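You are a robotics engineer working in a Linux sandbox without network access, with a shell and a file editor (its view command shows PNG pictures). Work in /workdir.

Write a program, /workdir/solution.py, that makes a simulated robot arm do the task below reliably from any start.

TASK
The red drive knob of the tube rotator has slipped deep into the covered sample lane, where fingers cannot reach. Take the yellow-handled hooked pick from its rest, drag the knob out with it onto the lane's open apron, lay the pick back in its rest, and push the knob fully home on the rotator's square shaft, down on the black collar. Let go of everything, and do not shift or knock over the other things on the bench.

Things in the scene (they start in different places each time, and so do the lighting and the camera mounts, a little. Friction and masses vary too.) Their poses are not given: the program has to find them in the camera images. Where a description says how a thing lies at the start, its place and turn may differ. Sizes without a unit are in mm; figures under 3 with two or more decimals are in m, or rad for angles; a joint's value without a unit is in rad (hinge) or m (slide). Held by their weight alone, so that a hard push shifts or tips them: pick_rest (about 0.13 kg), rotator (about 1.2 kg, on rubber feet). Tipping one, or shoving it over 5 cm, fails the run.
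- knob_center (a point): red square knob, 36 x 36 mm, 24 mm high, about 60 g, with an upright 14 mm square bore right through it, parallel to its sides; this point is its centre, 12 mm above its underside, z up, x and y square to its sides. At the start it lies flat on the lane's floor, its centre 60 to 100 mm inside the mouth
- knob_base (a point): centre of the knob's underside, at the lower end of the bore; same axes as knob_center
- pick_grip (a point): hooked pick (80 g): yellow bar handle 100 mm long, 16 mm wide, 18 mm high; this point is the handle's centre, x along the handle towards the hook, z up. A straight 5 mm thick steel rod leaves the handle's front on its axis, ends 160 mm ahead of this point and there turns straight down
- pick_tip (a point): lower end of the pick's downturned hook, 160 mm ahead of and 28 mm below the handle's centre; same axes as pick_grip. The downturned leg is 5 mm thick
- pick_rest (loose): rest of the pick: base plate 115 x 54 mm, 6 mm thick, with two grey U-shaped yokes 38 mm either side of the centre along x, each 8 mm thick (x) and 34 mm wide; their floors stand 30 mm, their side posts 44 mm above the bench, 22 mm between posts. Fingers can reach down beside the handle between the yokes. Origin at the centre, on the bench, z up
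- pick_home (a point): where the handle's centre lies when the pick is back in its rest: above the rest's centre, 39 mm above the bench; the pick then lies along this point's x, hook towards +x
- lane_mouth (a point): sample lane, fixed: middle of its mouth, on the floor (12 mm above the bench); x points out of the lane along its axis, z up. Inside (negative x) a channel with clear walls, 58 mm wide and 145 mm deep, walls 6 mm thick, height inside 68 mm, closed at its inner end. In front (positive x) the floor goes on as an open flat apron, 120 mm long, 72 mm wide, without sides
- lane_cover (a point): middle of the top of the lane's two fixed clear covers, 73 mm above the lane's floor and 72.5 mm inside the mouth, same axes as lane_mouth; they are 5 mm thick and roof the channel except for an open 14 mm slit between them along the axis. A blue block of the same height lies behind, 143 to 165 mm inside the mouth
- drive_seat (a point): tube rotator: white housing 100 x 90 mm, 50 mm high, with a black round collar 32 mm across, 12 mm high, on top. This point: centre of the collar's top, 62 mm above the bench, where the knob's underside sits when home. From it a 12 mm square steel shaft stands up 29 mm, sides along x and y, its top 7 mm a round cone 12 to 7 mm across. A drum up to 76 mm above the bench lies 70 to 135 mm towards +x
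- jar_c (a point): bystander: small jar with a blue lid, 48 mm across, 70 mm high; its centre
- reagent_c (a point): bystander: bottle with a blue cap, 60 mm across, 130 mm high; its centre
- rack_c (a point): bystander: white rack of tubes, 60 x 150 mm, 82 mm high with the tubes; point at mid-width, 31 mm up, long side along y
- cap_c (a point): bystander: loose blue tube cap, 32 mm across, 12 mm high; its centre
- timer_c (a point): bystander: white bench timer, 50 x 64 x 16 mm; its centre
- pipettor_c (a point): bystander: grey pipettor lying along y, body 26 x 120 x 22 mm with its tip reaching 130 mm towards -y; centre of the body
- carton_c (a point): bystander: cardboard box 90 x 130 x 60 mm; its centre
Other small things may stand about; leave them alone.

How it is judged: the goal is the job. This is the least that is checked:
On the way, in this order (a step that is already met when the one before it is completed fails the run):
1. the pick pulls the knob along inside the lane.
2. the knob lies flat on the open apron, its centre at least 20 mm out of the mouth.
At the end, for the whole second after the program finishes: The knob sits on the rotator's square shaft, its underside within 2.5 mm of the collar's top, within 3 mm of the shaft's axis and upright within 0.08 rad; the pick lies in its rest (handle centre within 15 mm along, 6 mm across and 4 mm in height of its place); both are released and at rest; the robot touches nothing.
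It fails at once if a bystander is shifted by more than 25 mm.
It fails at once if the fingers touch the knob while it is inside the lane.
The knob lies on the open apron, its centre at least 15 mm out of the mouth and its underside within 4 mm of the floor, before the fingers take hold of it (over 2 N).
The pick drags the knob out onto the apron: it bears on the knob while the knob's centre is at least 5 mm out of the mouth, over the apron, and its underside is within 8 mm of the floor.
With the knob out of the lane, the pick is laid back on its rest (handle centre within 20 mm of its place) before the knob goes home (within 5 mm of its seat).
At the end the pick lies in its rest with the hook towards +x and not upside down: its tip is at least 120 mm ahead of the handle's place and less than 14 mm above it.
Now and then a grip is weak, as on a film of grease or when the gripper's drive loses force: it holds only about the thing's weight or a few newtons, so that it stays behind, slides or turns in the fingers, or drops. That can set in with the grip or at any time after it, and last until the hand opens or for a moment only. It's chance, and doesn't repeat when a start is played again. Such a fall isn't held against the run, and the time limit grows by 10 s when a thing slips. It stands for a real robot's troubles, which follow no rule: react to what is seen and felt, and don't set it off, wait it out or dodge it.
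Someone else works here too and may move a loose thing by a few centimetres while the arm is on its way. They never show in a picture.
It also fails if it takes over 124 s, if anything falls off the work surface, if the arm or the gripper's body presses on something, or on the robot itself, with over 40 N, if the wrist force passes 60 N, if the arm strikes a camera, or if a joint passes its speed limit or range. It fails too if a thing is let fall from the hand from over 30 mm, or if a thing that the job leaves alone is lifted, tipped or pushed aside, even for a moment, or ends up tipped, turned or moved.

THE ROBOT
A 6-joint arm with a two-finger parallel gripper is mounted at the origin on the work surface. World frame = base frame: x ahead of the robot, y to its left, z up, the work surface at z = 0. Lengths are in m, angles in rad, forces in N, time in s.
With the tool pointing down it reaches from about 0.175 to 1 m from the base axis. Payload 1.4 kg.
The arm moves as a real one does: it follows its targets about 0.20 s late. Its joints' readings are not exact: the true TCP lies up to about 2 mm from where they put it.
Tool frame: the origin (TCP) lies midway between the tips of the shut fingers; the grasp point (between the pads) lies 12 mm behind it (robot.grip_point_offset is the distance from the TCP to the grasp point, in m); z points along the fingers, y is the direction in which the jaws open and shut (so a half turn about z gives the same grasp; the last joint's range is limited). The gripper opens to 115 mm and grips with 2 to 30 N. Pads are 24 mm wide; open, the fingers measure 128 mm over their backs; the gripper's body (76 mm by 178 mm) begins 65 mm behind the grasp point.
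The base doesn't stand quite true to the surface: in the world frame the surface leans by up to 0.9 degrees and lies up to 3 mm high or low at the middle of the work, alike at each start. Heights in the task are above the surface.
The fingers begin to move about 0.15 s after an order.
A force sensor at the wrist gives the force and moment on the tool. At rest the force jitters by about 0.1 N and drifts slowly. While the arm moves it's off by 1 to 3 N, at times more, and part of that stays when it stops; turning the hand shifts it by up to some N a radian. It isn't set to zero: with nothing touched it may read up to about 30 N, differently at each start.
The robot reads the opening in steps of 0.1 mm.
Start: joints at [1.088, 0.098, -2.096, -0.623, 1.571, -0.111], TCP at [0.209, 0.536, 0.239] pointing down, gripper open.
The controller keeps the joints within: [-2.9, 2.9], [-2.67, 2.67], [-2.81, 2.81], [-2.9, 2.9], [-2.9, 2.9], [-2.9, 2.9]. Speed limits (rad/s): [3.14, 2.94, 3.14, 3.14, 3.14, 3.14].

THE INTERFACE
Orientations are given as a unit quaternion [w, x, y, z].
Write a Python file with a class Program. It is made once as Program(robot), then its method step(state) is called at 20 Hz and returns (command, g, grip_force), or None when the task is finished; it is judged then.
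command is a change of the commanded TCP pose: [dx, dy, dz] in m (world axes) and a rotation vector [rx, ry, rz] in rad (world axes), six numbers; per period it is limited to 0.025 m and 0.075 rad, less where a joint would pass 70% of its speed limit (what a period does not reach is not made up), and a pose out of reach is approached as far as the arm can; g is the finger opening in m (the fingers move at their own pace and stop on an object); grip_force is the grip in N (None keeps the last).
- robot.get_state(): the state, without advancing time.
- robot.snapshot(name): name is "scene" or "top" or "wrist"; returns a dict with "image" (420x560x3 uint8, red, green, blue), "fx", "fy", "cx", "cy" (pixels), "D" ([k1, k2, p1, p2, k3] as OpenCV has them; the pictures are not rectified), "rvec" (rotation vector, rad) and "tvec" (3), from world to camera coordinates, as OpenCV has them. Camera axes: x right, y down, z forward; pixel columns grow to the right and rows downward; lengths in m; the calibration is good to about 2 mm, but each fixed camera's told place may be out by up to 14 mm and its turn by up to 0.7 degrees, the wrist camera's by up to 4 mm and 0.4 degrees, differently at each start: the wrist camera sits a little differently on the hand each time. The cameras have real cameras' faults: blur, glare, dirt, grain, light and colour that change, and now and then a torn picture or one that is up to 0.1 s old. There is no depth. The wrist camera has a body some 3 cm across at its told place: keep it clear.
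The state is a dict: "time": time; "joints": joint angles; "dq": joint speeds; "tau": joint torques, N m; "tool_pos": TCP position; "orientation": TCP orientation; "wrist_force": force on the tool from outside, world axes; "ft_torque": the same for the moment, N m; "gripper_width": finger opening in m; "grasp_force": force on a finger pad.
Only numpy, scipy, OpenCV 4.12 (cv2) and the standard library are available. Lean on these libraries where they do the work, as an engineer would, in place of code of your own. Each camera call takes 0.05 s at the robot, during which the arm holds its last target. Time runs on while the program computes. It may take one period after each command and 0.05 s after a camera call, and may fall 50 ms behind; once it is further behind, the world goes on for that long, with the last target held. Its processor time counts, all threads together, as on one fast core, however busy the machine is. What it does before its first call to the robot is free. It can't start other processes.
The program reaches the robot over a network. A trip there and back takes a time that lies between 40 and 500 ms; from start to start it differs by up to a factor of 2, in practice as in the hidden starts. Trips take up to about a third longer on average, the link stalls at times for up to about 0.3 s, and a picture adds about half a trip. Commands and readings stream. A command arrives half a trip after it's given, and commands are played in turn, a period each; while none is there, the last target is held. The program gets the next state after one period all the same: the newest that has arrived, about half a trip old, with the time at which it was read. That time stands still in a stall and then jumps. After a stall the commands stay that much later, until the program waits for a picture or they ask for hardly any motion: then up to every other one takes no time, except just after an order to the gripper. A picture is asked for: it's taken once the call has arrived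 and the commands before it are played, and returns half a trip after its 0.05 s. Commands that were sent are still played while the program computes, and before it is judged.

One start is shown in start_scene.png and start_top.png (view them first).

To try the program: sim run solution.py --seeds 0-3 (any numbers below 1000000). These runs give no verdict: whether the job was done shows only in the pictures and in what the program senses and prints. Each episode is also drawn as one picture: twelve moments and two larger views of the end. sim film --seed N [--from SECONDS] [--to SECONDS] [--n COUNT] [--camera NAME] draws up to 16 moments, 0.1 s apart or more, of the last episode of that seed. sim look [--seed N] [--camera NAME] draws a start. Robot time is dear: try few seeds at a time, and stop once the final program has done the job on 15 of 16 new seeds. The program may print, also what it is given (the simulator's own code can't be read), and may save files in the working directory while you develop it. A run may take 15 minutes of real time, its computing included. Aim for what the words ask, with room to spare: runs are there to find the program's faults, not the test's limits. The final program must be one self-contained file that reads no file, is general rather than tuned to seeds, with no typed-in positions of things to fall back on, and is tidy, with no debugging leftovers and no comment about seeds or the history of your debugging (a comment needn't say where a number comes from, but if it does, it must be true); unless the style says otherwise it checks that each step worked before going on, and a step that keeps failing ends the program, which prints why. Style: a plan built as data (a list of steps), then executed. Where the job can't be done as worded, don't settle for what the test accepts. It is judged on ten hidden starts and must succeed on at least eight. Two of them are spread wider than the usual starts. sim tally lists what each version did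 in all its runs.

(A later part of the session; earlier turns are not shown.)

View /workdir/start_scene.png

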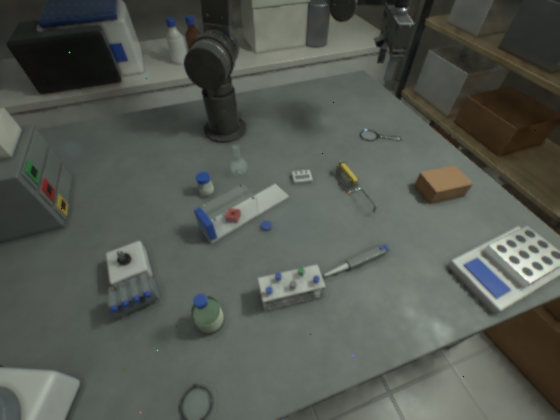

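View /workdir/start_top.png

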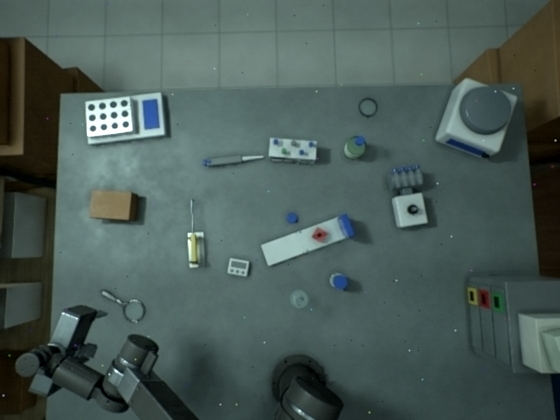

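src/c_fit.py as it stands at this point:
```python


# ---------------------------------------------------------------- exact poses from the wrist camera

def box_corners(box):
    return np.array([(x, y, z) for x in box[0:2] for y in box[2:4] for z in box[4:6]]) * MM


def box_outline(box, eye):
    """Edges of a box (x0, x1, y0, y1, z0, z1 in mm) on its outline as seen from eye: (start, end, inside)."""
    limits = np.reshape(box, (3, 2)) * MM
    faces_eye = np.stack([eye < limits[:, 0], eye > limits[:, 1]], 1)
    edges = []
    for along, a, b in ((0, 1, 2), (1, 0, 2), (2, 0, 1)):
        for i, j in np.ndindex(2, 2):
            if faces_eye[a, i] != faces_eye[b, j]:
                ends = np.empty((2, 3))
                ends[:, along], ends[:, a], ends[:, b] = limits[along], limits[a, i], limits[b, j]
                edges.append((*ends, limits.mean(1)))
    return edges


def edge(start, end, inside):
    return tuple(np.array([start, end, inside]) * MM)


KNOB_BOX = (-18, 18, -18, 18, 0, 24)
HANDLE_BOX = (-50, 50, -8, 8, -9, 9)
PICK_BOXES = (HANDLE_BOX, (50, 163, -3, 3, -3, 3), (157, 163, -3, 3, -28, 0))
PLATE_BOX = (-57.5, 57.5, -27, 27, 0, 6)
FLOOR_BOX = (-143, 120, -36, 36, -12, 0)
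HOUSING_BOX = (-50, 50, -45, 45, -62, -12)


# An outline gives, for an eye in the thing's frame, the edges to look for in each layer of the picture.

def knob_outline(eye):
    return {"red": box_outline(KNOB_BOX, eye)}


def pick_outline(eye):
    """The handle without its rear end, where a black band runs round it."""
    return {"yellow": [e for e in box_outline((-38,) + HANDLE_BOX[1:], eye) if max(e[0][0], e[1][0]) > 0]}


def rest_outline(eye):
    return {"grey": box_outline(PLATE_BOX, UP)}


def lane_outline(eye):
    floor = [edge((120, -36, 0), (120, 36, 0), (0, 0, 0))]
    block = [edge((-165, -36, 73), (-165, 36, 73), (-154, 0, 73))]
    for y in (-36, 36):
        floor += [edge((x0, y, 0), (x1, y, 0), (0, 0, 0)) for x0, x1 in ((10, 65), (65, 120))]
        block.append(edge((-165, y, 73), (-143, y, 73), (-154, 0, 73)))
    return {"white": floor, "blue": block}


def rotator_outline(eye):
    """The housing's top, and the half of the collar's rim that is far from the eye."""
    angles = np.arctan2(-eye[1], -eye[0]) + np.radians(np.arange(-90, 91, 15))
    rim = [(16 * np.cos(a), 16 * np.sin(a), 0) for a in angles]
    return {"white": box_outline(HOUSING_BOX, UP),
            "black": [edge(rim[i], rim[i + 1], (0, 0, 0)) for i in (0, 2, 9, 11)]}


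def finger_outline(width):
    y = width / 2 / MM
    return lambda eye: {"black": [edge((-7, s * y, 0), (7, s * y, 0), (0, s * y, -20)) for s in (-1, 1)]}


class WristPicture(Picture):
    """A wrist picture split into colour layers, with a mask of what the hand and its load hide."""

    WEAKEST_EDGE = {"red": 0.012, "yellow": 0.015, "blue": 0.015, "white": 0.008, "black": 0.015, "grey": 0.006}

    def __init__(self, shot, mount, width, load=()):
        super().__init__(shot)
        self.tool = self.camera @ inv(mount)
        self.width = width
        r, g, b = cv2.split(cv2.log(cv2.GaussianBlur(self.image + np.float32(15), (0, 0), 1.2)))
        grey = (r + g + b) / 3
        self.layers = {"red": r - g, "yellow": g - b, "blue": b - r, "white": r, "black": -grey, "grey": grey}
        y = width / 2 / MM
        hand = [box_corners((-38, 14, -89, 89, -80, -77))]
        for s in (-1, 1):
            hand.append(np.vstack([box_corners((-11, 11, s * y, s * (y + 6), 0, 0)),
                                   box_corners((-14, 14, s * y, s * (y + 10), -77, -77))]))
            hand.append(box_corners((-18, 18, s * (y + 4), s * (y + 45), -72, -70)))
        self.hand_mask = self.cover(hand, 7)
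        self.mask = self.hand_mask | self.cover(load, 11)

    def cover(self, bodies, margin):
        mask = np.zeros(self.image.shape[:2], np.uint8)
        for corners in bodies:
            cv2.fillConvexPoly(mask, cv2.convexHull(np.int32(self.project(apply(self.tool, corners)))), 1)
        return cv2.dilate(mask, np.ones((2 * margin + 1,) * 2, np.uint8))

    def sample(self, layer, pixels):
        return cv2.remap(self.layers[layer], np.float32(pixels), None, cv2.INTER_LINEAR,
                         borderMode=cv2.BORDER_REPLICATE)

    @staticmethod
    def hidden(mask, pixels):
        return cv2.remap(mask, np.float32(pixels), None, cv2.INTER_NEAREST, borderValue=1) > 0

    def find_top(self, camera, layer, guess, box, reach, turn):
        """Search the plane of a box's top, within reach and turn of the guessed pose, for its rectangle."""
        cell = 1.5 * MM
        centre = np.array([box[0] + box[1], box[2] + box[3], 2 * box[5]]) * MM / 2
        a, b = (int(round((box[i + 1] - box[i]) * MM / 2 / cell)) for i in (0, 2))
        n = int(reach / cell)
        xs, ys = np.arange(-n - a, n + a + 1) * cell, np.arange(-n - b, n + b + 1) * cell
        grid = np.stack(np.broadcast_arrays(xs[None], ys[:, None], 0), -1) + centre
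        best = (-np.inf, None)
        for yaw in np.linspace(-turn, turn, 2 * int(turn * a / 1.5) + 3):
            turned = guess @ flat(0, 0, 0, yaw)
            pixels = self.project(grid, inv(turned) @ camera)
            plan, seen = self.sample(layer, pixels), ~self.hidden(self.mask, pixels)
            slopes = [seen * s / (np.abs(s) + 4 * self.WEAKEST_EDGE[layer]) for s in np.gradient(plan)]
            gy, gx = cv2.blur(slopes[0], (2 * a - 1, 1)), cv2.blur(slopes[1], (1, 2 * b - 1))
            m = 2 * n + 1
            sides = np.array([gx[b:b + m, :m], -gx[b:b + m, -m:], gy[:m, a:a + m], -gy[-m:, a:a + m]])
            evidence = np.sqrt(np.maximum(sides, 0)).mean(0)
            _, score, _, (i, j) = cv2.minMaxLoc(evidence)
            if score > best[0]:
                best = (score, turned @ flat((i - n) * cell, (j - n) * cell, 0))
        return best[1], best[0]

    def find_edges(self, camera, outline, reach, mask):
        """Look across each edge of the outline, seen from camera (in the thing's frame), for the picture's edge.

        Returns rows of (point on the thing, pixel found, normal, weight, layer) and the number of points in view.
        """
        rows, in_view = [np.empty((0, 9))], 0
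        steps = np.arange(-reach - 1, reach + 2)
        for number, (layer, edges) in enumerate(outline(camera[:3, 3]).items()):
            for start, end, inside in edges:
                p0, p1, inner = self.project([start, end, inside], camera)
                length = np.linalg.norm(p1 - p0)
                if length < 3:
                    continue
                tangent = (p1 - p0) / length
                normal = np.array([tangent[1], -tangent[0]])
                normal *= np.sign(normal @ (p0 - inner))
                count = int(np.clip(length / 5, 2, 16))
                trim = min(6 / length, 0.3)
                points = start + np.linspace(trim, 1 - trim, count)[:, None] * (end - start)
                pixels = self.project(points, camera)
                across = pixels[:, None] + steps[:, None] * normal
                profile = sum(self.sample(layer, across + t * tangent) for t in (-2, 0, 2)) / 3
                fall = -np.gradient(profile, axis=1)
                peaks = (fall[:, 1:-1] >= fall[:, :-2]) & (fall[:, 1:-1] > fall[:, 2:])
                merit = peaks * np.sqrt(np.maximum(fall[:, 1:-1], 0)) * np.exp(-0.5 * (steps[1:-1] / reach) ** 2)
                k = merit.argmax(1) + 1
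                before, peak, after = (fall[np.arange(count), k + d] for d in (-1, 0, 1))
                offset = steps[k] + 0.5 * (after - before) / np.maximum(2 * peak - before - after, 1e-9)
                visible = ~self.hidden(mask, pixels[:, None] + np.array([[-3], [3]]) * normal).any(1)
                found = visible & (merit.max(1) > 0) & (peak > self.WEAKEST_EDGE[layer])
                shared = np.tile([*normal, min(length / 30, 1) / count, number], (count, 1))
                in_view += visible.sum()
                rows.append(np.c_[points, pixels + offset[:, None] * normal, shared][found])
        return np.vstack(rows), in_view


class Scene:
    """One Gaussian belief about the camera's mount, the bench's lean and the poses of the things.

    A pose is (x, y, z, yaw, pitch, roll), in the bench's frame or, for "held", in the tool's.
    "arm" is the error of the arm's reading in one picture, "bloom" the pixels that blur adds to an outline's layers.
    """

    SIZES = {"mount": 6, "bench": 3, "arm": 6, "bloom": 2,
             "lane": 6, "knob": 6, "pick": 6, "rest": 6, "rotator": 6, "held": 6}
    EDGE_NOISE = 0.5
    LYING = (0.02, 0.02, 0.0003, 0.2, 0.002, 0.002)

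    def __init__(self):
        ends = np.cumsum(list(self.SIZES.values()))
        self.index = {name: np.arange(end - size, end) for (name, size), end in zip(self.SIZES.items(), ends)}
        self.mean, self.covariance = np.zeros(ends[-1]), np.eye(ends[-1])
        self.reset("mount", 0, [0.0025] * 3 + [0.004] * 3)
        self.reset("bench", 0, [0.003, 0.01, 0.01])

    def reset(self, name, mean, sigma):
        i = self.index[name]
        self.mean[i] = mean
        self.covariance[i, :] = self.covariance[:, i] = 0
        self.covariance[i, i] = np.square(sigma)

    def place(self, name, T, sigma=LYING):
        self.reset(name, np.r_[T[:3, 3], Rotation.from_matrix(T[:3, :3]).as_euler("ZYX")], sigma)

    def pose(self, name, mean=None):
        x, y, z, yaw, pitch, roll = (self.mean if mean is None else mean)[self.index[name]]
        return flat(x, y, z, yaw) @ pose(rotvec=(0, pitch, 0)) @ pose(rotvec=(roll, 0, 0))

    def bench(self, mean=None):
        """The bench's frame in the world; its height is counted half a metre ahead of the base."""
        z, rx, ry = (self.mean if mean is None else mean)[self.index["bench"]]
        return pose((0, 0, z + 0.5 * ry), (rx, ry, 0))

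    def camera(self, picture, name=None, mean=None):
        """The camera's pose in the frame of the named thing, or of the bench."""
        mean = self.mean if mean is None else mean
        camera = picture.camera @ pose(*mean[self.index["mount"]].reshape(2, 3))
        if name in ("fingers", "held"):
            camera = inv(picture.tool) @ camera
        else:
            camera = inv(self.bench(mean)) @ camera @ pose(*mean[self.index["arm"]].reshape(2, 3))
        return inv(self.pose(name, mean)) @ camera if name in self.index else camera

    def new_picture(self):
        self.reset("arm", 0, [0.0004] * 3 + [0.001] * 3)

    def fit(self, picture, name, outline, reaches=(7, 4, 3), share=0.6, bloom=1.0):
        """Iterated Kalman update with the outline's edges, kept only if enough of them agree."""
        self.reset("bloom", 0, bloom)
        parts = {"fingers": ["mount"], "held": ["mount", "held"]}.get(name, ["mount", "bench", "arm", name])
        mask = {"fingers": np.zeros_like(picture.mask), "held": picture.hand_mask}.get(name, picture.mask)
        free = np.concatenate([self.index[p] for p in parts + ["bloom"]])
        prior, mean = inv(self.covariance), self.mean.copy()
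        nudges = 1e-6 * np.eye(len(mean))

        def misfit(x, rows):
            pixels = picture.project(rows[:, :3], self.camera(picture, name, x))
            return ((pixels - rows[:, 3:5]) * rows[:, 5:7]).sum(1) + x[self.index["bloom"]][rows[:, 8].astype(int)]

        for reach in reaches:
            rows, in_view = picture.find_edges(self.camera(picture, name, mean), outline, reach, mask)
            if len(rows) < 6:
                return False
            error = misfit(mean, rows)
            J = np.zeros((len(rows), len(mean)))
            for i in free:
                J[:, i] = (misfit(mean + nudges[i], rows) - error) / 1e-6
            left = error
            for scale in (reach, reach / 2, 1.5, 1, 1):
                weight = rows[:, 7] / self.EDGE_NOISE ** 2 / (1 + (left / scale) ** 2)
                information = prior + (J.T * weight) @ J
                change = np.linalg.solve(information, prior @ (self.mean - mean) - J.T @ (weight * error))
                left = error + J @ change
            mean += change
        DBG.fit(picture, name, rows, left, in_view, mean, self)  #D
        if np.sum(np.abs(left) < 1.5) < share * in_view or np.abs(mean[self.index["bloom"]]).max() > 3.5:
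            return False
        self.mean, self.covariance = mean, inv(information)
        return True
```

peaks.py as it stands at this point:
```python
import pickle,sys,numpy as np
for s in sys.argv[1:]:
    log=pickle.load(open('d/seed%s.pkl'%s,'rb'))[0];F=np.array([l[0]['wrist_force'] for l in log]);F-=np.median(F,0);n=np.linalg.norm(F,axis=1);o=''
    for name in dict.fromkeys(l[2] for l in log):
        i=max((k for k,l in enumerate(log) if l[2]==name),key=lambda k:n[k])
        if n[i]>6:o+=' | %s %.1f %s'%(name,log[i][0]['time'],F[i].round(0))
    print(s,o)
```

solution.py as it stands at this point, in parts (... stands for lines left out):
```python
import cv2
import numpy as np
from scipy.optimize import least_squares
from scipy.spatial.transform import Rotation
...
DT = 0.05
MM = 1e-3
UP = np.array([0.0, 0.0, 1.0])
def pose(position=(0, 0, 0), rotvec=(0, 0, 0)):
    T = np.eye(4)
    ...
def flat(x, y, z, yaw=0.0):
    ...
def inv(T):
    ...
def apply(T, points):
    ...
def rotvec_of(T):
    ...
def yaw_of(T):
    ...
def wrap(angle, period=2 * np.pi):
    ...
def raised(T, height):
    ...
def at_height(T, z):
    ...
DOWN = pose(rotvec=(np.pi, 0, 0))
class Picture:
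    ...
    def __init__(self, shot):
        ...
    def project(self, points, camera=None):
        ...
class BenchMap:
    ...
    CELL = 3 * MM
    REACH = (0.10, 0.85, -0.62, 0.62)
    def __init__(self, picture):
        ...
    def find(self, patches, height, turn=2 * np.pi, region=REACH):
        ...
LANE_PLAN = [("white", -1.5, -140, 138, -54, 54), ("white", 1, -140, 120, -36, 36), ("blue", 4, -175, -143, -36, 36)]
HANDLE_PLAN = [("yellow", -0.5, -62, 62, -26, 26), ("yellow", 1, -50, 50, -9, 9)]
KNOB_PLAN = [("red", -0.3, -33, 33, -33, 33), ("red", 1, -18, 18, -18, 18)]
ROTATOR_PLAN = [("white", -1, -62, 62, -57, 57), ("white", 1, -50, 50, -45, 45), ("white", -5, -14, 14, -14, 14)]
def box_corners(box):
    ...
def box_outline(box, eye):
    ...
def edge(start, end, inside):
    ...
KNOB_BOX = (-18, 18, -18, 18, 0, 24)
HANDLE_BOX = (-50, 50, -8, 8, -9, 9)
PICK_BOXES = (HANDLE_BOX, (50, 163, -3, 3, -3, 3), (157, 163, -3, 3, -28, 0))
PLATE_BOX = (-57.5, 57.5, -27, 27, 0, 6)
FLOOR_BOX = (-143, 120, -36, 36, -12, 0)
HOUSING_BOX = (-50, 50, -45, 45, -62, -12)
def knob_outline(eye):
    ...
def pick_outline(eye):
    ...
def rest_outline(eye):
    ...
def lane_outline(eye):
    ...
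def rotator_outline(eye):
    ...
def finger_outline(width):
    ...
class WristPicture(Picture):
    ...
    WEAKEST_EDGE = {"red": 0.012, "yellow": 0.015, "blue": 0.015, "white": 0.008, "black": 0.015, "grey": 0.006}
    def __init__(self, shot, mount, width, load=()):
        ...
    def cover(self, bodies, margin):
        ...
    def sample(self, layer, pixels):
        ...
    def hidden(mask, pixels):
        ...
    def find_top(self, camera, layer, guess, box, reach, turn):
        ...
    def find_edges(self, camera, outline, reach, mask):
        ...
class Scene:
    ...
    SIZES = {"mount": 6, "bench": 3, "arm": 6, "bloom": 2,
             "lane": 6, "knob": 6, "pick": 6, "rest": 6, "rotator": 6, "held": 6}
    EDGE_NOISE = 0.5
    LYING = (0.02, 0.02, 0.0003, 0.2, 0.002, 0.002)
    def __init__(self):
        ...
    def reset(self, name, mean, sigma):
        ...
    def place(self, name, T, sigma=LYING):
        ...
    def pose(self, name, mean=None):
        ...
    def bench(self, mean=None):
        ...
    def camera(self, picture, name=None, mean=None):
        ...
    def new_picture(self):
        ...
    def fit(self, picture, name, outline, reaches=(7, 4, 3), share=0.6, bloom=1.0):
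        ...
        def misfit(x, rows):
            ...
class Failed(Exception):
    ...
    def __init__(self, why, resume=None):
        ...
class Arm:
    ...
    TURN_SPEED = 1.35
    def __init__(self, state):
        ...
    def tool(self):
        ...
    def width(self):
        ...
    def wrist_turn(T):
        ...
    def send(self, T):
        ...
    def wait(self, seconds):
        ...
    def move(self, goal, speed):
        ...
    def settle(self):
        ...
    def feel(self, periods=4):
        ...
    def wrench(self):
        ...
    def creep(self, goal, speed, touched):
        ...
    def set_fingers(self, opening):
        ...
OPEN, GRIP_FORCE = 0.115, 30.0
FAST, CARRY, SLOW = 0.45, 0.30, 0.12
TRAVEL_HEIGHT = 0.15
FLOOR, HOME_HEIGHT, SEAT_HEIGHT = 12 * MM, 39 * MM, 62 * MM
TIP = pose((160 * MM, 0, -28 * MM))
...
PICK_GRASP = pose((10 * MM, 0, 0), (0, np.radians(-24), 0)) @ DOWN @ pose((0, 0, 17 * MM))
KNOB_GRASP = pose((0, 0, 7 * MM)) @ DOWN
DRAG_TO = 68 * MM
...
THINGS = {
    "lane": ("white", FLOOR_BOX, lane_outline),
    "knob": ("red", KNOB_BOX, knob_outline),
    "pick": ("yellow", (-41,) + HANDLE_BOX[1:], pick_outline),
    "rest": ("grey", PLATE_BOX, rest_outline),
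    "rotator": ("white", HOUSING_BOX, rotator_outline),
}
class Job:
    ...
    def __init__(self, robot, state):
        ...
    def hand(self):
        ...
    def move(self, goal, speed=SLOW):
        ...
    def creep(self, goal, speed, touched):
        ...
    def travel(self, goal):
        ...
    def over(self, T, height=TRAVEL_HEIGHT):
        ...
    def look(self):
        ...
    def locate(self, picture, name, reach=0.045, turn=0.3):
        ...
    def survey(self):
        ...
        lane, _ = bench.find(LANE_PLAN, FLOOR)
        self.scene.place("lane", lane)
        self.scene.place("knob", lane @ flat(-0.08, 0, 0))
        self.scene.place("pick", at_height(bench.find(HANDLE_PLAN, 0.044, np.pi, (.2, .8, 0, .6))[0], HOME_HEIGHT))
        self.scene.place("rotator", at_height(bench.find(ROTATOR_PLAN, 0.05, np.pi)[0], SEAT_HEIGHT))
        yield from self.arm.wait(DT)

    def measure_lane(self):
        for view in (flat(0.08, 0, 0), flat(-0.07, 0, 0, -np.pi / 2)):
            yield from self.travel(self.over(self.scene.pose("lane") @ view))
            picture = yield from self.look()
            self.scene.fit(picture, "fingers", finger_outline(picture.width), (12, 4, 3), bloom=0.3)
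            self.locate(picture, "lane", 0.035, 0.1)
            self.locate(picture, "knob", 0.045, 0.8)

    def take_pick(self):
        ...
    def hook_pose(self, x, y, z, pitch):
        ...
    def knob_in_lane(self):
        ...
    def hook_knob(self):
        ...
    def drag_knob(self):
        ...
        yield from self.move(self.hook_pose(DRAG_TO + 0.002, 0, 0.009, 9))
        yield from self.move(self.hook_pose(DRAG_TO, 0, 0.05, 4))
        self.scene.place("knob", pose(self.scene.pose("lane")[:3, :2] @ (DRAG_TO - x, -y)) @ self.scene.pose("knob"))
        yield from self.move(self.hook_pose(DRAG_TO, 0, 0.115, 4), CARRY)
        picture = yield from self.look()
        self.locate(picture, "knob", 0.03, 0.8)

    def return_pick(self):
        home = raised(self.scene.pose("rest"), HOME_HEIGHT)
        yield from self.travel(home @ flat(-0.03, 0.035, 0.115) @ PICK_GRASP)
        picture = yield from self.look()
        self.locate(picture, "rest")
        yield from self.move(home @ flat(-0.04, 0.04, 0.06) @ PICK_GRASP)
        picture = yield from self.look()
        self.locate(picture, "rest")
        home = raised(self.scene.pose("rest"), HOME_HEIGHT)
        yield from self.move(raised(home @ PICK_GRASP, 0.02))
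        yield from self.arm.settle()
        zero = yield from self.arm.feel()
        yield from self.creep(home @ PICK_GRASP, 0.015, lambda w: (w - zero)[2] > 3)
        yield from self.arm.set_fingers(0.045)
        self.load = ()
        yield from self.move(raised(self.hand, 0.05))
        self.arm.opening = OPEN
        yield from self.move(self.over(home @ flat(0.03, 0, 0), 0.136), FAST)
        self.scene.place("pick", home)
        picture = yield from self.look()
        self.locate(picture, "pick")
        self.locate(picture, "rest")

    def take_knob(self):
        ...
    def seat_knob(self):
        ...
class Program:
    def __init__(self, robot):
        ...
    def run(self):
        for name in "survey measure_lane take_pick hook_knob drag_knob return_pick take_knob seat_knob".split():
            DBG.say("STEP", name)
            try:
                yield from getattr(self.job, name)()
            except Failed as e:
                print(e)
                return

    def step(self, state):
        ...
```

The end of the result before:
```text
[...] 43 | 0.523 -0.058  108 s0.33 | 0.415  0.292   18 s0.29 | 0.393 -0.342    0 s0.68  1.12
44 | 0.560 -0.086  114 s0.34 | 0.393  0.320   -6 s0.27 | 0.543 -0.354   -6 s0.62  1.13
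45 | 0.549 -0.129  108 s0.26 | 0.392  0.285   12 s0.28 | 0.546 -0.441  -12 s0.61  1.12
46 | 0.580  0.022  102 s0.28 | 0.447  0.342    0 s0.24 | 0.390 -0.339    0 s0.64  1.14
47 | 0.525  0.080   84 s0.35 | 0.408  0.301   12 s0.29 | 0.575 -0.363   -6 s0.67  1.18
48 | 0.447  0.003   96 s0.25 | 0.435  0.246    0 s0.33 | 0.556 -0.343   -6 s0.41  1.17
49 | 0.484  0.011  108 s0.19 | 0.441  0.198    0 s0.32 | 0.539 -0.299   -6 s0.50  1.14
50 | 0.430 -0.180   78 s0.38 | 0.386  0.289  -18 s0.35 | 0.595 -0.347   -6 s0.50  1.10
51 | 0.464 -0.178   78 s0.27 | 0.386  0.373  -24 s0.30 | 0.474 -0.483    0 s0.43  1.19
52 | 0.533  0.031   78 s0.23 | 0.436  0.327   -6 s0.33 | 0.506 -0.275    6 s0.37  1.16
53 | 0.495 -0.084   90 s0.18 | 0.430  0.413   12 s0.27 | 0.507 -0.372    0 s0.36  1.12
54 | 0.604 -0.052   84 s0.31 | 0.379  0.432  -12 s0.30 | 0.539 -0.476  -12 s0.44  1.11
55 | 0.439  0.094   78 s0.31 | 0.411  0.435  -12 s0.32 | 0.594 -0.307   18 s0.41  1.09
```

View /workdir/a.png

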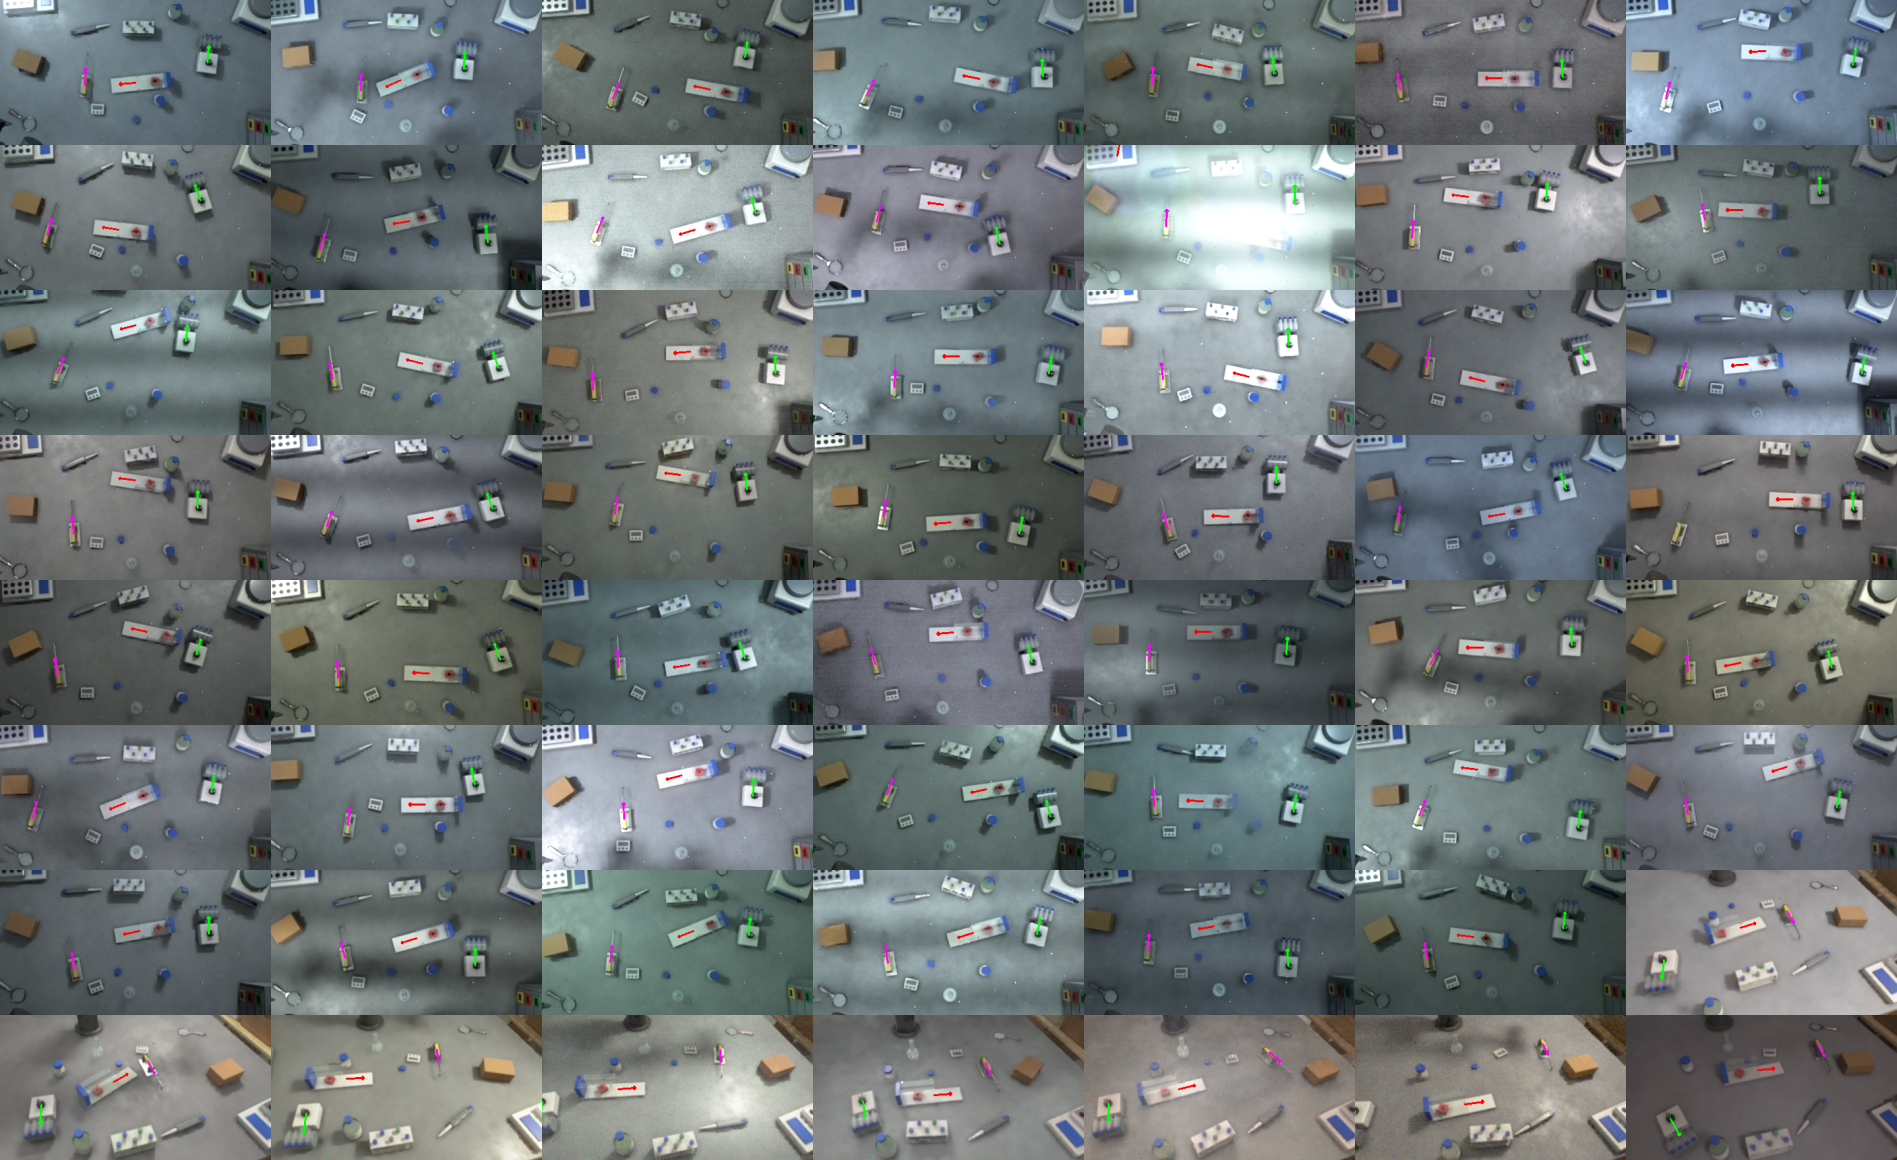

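```bash
cd /workdir; mkdir -p old; cp d/seed*.pkl old/; python3 - <<'E'
s=open('src/c_fit.py').read()
a=s.index("        r, g, b = cv2.split(cv2.log(");b=s.index("        y = width / 2 / MM\n        hand")
s=s[:a]+"""        smooth = cv2.GaussianBlur(self.image + np.float32(15), (0, 0), 1.2)
        r, g, b = cv2.split(smooth / np.median(smooth[:340:8, ::8], (0, 1)))
        grey = cv2.log(r + g + b)
        self.layers = {"red": r - g, "yellow": g - b, "blue": b - r, "white": grey, "black": -grey}
"""+s[b:]
s=s.replace('{"red": 0.012, "yellow": 0.015, "blue": 0.015, "white": 0.008, "black": 0.015, "grey": 0.006}','0.007').replace("self.WEAKEST_EDGE[layer]","self.WEAKEST_EDGE").replace('{"grey":','{"white":')
s=s.replace("edge((-7, s * y, 0), (7, s * y, 0)","edge((-7, s * y, -2), (7, s * y, -2)")
s=s.replace('''    def find_edges(''','''    def edge_strength(self, layer, starts, ends, camera):
        """Slope of a layer across lines (towards their left in the picture), at points along them; NaN if unseen."""
        pixels = self.project(np.linspace(starts, ends, 24, axis=1), camera)
        tangent = pixels[:, -1:] - pixels[:, :1]
        normal = tangent[..., ::-1] * (1, -1) / np.linalg.norm(tangent, axis=-1, keepdims=True)
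        slope = (self.sample(layer, pixels + normal) - self.sample(layer, pixels - normal)) / 2
        return np.where(pixels[..., 1] > 0, slope, np.nan)

    def find_edges(''')
open('src/c_fit.py','w').write(s)
E
cat > v5.py <<'E'
exec(''.join(l for n in('a_base','b_top','c_fit','z_dbg') for l in open('src/%s.py'%n)))
np.set_printoptions(precision=1,suppress=True,linewidth=200)
PICK_GRASP = pose((10 * MM, 0, 0), (0, np.radians(-24), 0)) @ DOWN @ pose((0, 0, 17 * MM))
KNOB_GRASP = pose((0, 0, 7 * MM)) @ DOWN
for s in (4,5,6,7,8,9,10,11,12):
    pics=pickle.load(open('old/seed%d.pkl'%s,'rb'))[1];o='';o2='';o3='';seen=set()
    for i,d in enumerate(pics):
        sc=Scene();sc.mean,sc.covariance=d['mean'].copy(),d['cov'].copy();sc.mean[:6]=pics[3]['mean'][:6]
        P=WristPicture(d['shot'],d['mount'],d['width'],[apply(sc.pose('held'),box_corners(b)) for b in d['load']]);cam=sc.camera(P,'fingers')
        if len(d['load'])==3:
            c=PICK_GRASP@cam;xs=np.arange(-25,25,.5)
            f=lambda y:np.c_[50+xs,0*xs+y,0*xs+9]*MM
            e=-P.edge_strength('yellow',f(5),f(-5),c).mean(1)
            th=np.radians(np.arange(-15,70,.5));Ts=[pose((.01,0,0),(0,t,0))@flat(-.01,0,0) for t in th]
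            L=lambda x,y:np.array([apply(T,np.array([x,y,0])*MM) for T in Ts])
            a,b=(np.nanmean(np.sqrt(np.abs(P.edge_strength('white',L(90,y),L(158,y),c))),1) for y in(-2.5,2.5))
            r=a*b;k=r.argmax();o+=' %.1f/%.1f(%.0f,%.0f)'%(xs[e.argmax()],th[k],r[k]*1e3,1e3*r[abs(th-th[k])>12].max())
        if len(d['load'])==1:
            c=KNOB_GRASP@cam;xs=np.arange(-15,15,.25)
            for x,z,sg in((-18,24,1),(18,0,-1)):
              f=lambda y:np.c_[x+xs,0*xs+y,0*xs+z]*MM
              e=sg*P.edge_strength('red',f(10),f(-10),c).mean(1);o2+=' %.1f(%.0f)'%(xs[e.argmax()],e.max()*1e3)
        if i+1<len(pics) and (i in(1,2) or (d['step'] not in seen and d['step'] in('take_knob','seat_knob','return_pick'))):
            sc.mean,sc.covariance=pics[i+1]['mean'].copy(),pics[i+1]['cov'].copy()
            for n in {'measure_lane':['lane','knob'],'take_pick':['pick','rest'],'take_knob':['knob'],'seat_knob':['rotator'],'return_pick':['rest']}[d['step']]:
                sc.place(n,sc.pose(n));sc.fit(P,n,globals()[n+'_outline']);l=DBG.lines[-1];o3+=' '+' '.join(l.split()[2:5])+l[l.index('bl')+2:l.index('mb')]
        seen.add(d['step'])
    print(s,o,'\n   ',o2,'\n   ',o3)
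E
python3 v5.py
```

```text
Traceback (most recent call last):
  File "/workdir/v5.py", line 17, in <module>
    r=a*b;k=r.argmax();o+=' %.1f/%.1f(%.0f,%.0f)'%(xs[e.argmax()],th[k],r[k]*1e3,1e3*r[abs(th-th[k])>12].max())
                                                                                     ~~~~~~~~~~~~~~~~~~~~~~~^^
ValueError: zero-size array to reduction operation maximum which has no identity
```

```bash
cd /workdir; sed -i 's/r=a\*b;k=/th=np.degrees(th);r=a*b;k=/' v5.py; python3 v5.py
```

```text
4  -0.5/68.0(23,6) -0.5/69.5(23,9) -0.5/0.0(55,19) -0.5/2.0(40,29) -0.5/1.5(40,36) -1.0/0.5(34,19) -0.5/1.5(46,17) -0.5/0.0(65,52) -0.5/0.0(27,21) -0.5/68.5(27,24) 
     1.8(50) -10.0(38) 0.5(106) -9.5(69) 0.8(70) -9.5(54) 
     lane 95/95 0.16 [1.0, -1.1]  knob 28/40 0.27 [-0.9, 0.0]  pick 36/36 0.31 [-0.5, 0.0]  rest 51/58 0.31 [0.5, 0.0]  rest 36/36 0.11 [0.7, 0.0]  knob 48/48 0.14 [-0.7, 0.0]  rotator 60/72 0.56 [-1.0, -0.8] 
5  -4.5/4.0(27,18) -4.5/5.0(34,25) -5.0/1.5(37,26) -5.0/3.0(31,29) -4.5/1.5(23,17) -4.5/3.0(67,66) -4.5/4.0(55,22) -4.5/4.0(44,23) 
     -2.2(69) -3.5(23) -2.5(122) -12.5(57) -2.2(99) -12.5(50) 
     lane 99/99 0.18 [0.7, -0.8]  knob 40/40 0.22 [-0.5, 0.0]  pick 26/36 0.54 [-1.1, 0.0]  rest 47/57 0.39 [0.1, 0.0]  rest 41/48 0.65 [-0.3, 0.0]  knob 47/48 0.15 [-0.8, 0.0]  rotator 65/72 0.32 [-0.6, -0.3] 
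6  -3.0/67.5(14,7) -3.0/69.5(14,7) -3.0/0.5(43,12) -3.0/-1.0(20,14) -3.0/1.0(19,10) -3.0/1.0(49,38) -3.0/69.5(23,22) -3.0/69.5(22,11) 
     11.0(4) 3.2(18) 7.2(4) -10.0(2) -7.8(2) -5.5(6) 
     lane 98/99 0.19 [0.9, -1.1]  knob 38/38 0.32 [-0.3, 0.0]  pick 35/37 0.38 [-0.7, 0.0]  rest 50/58 0.29 [-0.3, 0.0]  rest 43/43 0.29 [0.2, 0.0]  knob 48/48 0.4 [-1.1, 0.0]  rotator 69/72 0.32 [-1.0, -0.6] 
7  -0.5/-1.5(45,34) -0.5/-1.5(45,18) -1.0/-0.5(55,25) -1.0/1.0(23,14) -1.0/-1.5(32,15) -0.5/0.0(91,58) -0.5/2.0(78,36) -0.5/-15.0(53,51) 
     -1.5(54) -11.8(35) -1.5(128) -2.8(60) -1.5(114) -2.2(40) 
     lane 95/95 0.16 [1.3, -0.9]  knob 37/37 0.17 [-0.4, 0.0]  pick 36/36 0.44 [-0.3, 0.0]  rest 52/58 0.25 [-0.3, 0.0]  rest 47/47 0.33 [0.4, 0.0]  knob 48/48 0.21 [-0.5, 0.0]  rotator 56/72 0.4 [-0.6, -0.4] 
8  -0.5/69.5(38,15) -0.5/69.5(30,15) -0.5/4.0(63,27) -1.0/2.0(68,36) -0.5/3.0(81,30) -0.5/-0.5(83,70) -0.5/-1.5(29,18) -0.5/-2.0(23,18) 
     -0.5(45) -2.5(27) -1.5(67) -2.5(79) -1.0(57) -1.8(56) 
     lane 95/95 0.15 [1.0, -0.9]  knob 38/38 0.18 [-0.6, 0.0]  pick 35/36 0.41 [-0.3, 0.0]  rest 35/58 0.42 [0.8, 0.0]  rest 47/48 0.4 [0.1, 0.0]  knob 48/48 0.18 [-0.8, 0.0]  rotator 61/72 0.45 [-1.2, -0.4] 
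9  -1.0/69.5(41,11) -1.0/69.5(29,17) -1.0/-0.5(28,19) -1.0/0.0(14,12) -1.0/0.0(22,13) -1.0/0.0(38,21) -1.0/-0.5(43,14) -1.0/-0.5(27,22) 
     -0.5(52) -1.8(15) -0.5(79) -12.2(47) -0.5(63) -12.2(41) 
     lane 98/98 0.19 [-0.1, -1.1]  knob 38/38 0.18 [-0.7, 0.0]  pick 36/36 0.19 [-0.5, 0.0]  rest 52/58 0.34 [-0.2, 0.0]  rest 46/48 0.5 [-0.2, 0.0]  knob 48/48 0.18 [-1.1, 0.0]  rotator 56/72 0.34 [-1.5, -0.1] 
10  -1.0/69.5(21,19) -1.5/2.5(27,27) -1.5/0.0(65,24) -1.5/0.5(32,24) -1.5/-1.0(31,17) -1.5/0.5(100,73) -1.5/-0.5(49,11) -1.5/0.5(34,13) 
     1.5(29) -10.8(37) -0.2(111) -11.8(51) -0.5(82) -11.5(42) 
     lane 95/95 0.25 [1.4, -0.7]  knob 36/36 0.19 [-0.8, 0.0]  pick 33/36 0.29 [-0.1, 0.0]  rest 48/58 0.43 [-0.1, 0.0]  rest 36/40 0.34 [0.2, 0.0]  knob 48/48 0.19 [-1.2, 0.0]  rotator 65/72 0.5 [-0.3, -1.5] 
11  -4.0/69.5(20,8) -4.0/68.5(12,9) -4.0/6.0(24,13) 
     
     lane 38/97 0.62 [-0.2, 0.0]  knob 12/41 0.27 [-0.0, 0.0]  pick 35/36 0.27 [-0.2, 0.0]  rest 48/58 0.45 [-0.3, 0.0] 
12  -1.0/69.5(36,35) -0.5/69.5(36,35) -0.5/1.5(82,37) -0.5/0.5(90,32) 0.0/0.5(132,35) -0.5/0.0(56,51) -0.5/0.0(46,34) -0.5/5.0(37,30) 
     1.2(48) -1.2(59) 0.5(123) -0.8(101) 0.8(86) -0.2(73) 
     lane 99/99 0.14 [0.5, -1.1]  knob 39/39 0.22 [-0.3, 0.0]  pick 33/36 0.34 [-0.5, 0.0]  rest 47/58 0.56 [0.7, 0.0]  rest 40/47 0.12 [-0.3, 0.0]  knob 47/48 0.35 [-0.9, 0.0]  rotator 52/72 0.55 [-0.9, -0.4]
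```

```bash
cd /workdir; python3 - <<'E'
s=open('v5.py').read()
a=s.index("            th=np.rad");b=s.index("        if len(d['load'])==1")
s=s[:a]+"""            x0=xs[e.argmax()];zs=np.arange(-40,12,.2);f=lambda x:np.c_[0*zs+x+x0,0*zs+8,zs+9]*MM
            e=-P.edge_strength('yellow',f(30),f(46),c).mean(1);w=np.maximum(e-.5*e.max(),0);o+=' %.1f/%.1f(%.0f)'%(x0,w@zs/w.sum(),e.max()*1e3)
"""+s[b:s.index("        if i+1<len")]+"    print(s,o)\n"
open('v6.py','w').write(s)
E
python3 v6.py
```

```text
4  -0.5/-5.1(66) -0.5/-5.2(87) -0.5/-5.3(102) -0.5/-7.0(85) -0.5/-7.1(83) -1.0/-7.4(71) -0.5/-5.7(87) -0.5/-5.4(113) -0.5/-4.9(114) -0.5/-4.9(98)
5  -4.5/-4.3(65) -4.5/-5.4(90) -5.0/-7.3(69) -5.0/-8.9(49) -4.5/-7.3(53) -4.5/-7.3(74) -4.5/-5.8(129) -4.5/-5.6(112)
6  -3.0/-8.0(40) -3.0/-8.4(55) -3.0/-9.1(70) -3.0/-9.8(59) -3.0/-8.1(69) -3.0/-7.9(99) -3.0/-8.1(82) -3.0/-7.9(69)
7  -0.5/-2.3(69) -0.5/-3.1(95) -1.0/-2.6(123) -1.0/-3.8(77) -1.0/-2.6(91) -0.5/-2.5(134) -0.5/-2.9(137) -0.5/-3.1(117)
8  -0.5/-4.5(74) -0.5/-5.7(93) -0.5/-5.1(111) -1.0/-7.1(73) -0.5/-5.8(95) -0.5/-5.5(125) -0.5/-5.5(111) -0.5/-5.5(102)
9  -1.0/-3.1(49) -1.0/-4.2(60) -1.0/-5.2(40) -1.0/-6.6(37) -1.0/-6.2(46) -1.0/-5.4(56) -1.0/-4.8(85) -1.0/-4.4(73)
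10  -1.0/-4.4(55) -1.5/-5.5(74) -1.5/-5.2(89) -1.5/-6.8(60) -1.5/-6.0(79) -1.5/-5.8(121) -1.5/-5.6(101) -1.5/-6.2(86)
11  -4.0/-5.7(58) -4.0/-6.7(79) -4.0/-7.3(102)
12  -1.0/-6.5(72) -0.5/-6.9(95) -0.5/-5.5(116) -0.5/-6.7(96) 0.0/-5.6(91) -0.5/-5.2(143) -0.5/-6.4(123) -0.5/-6.6(99)
```

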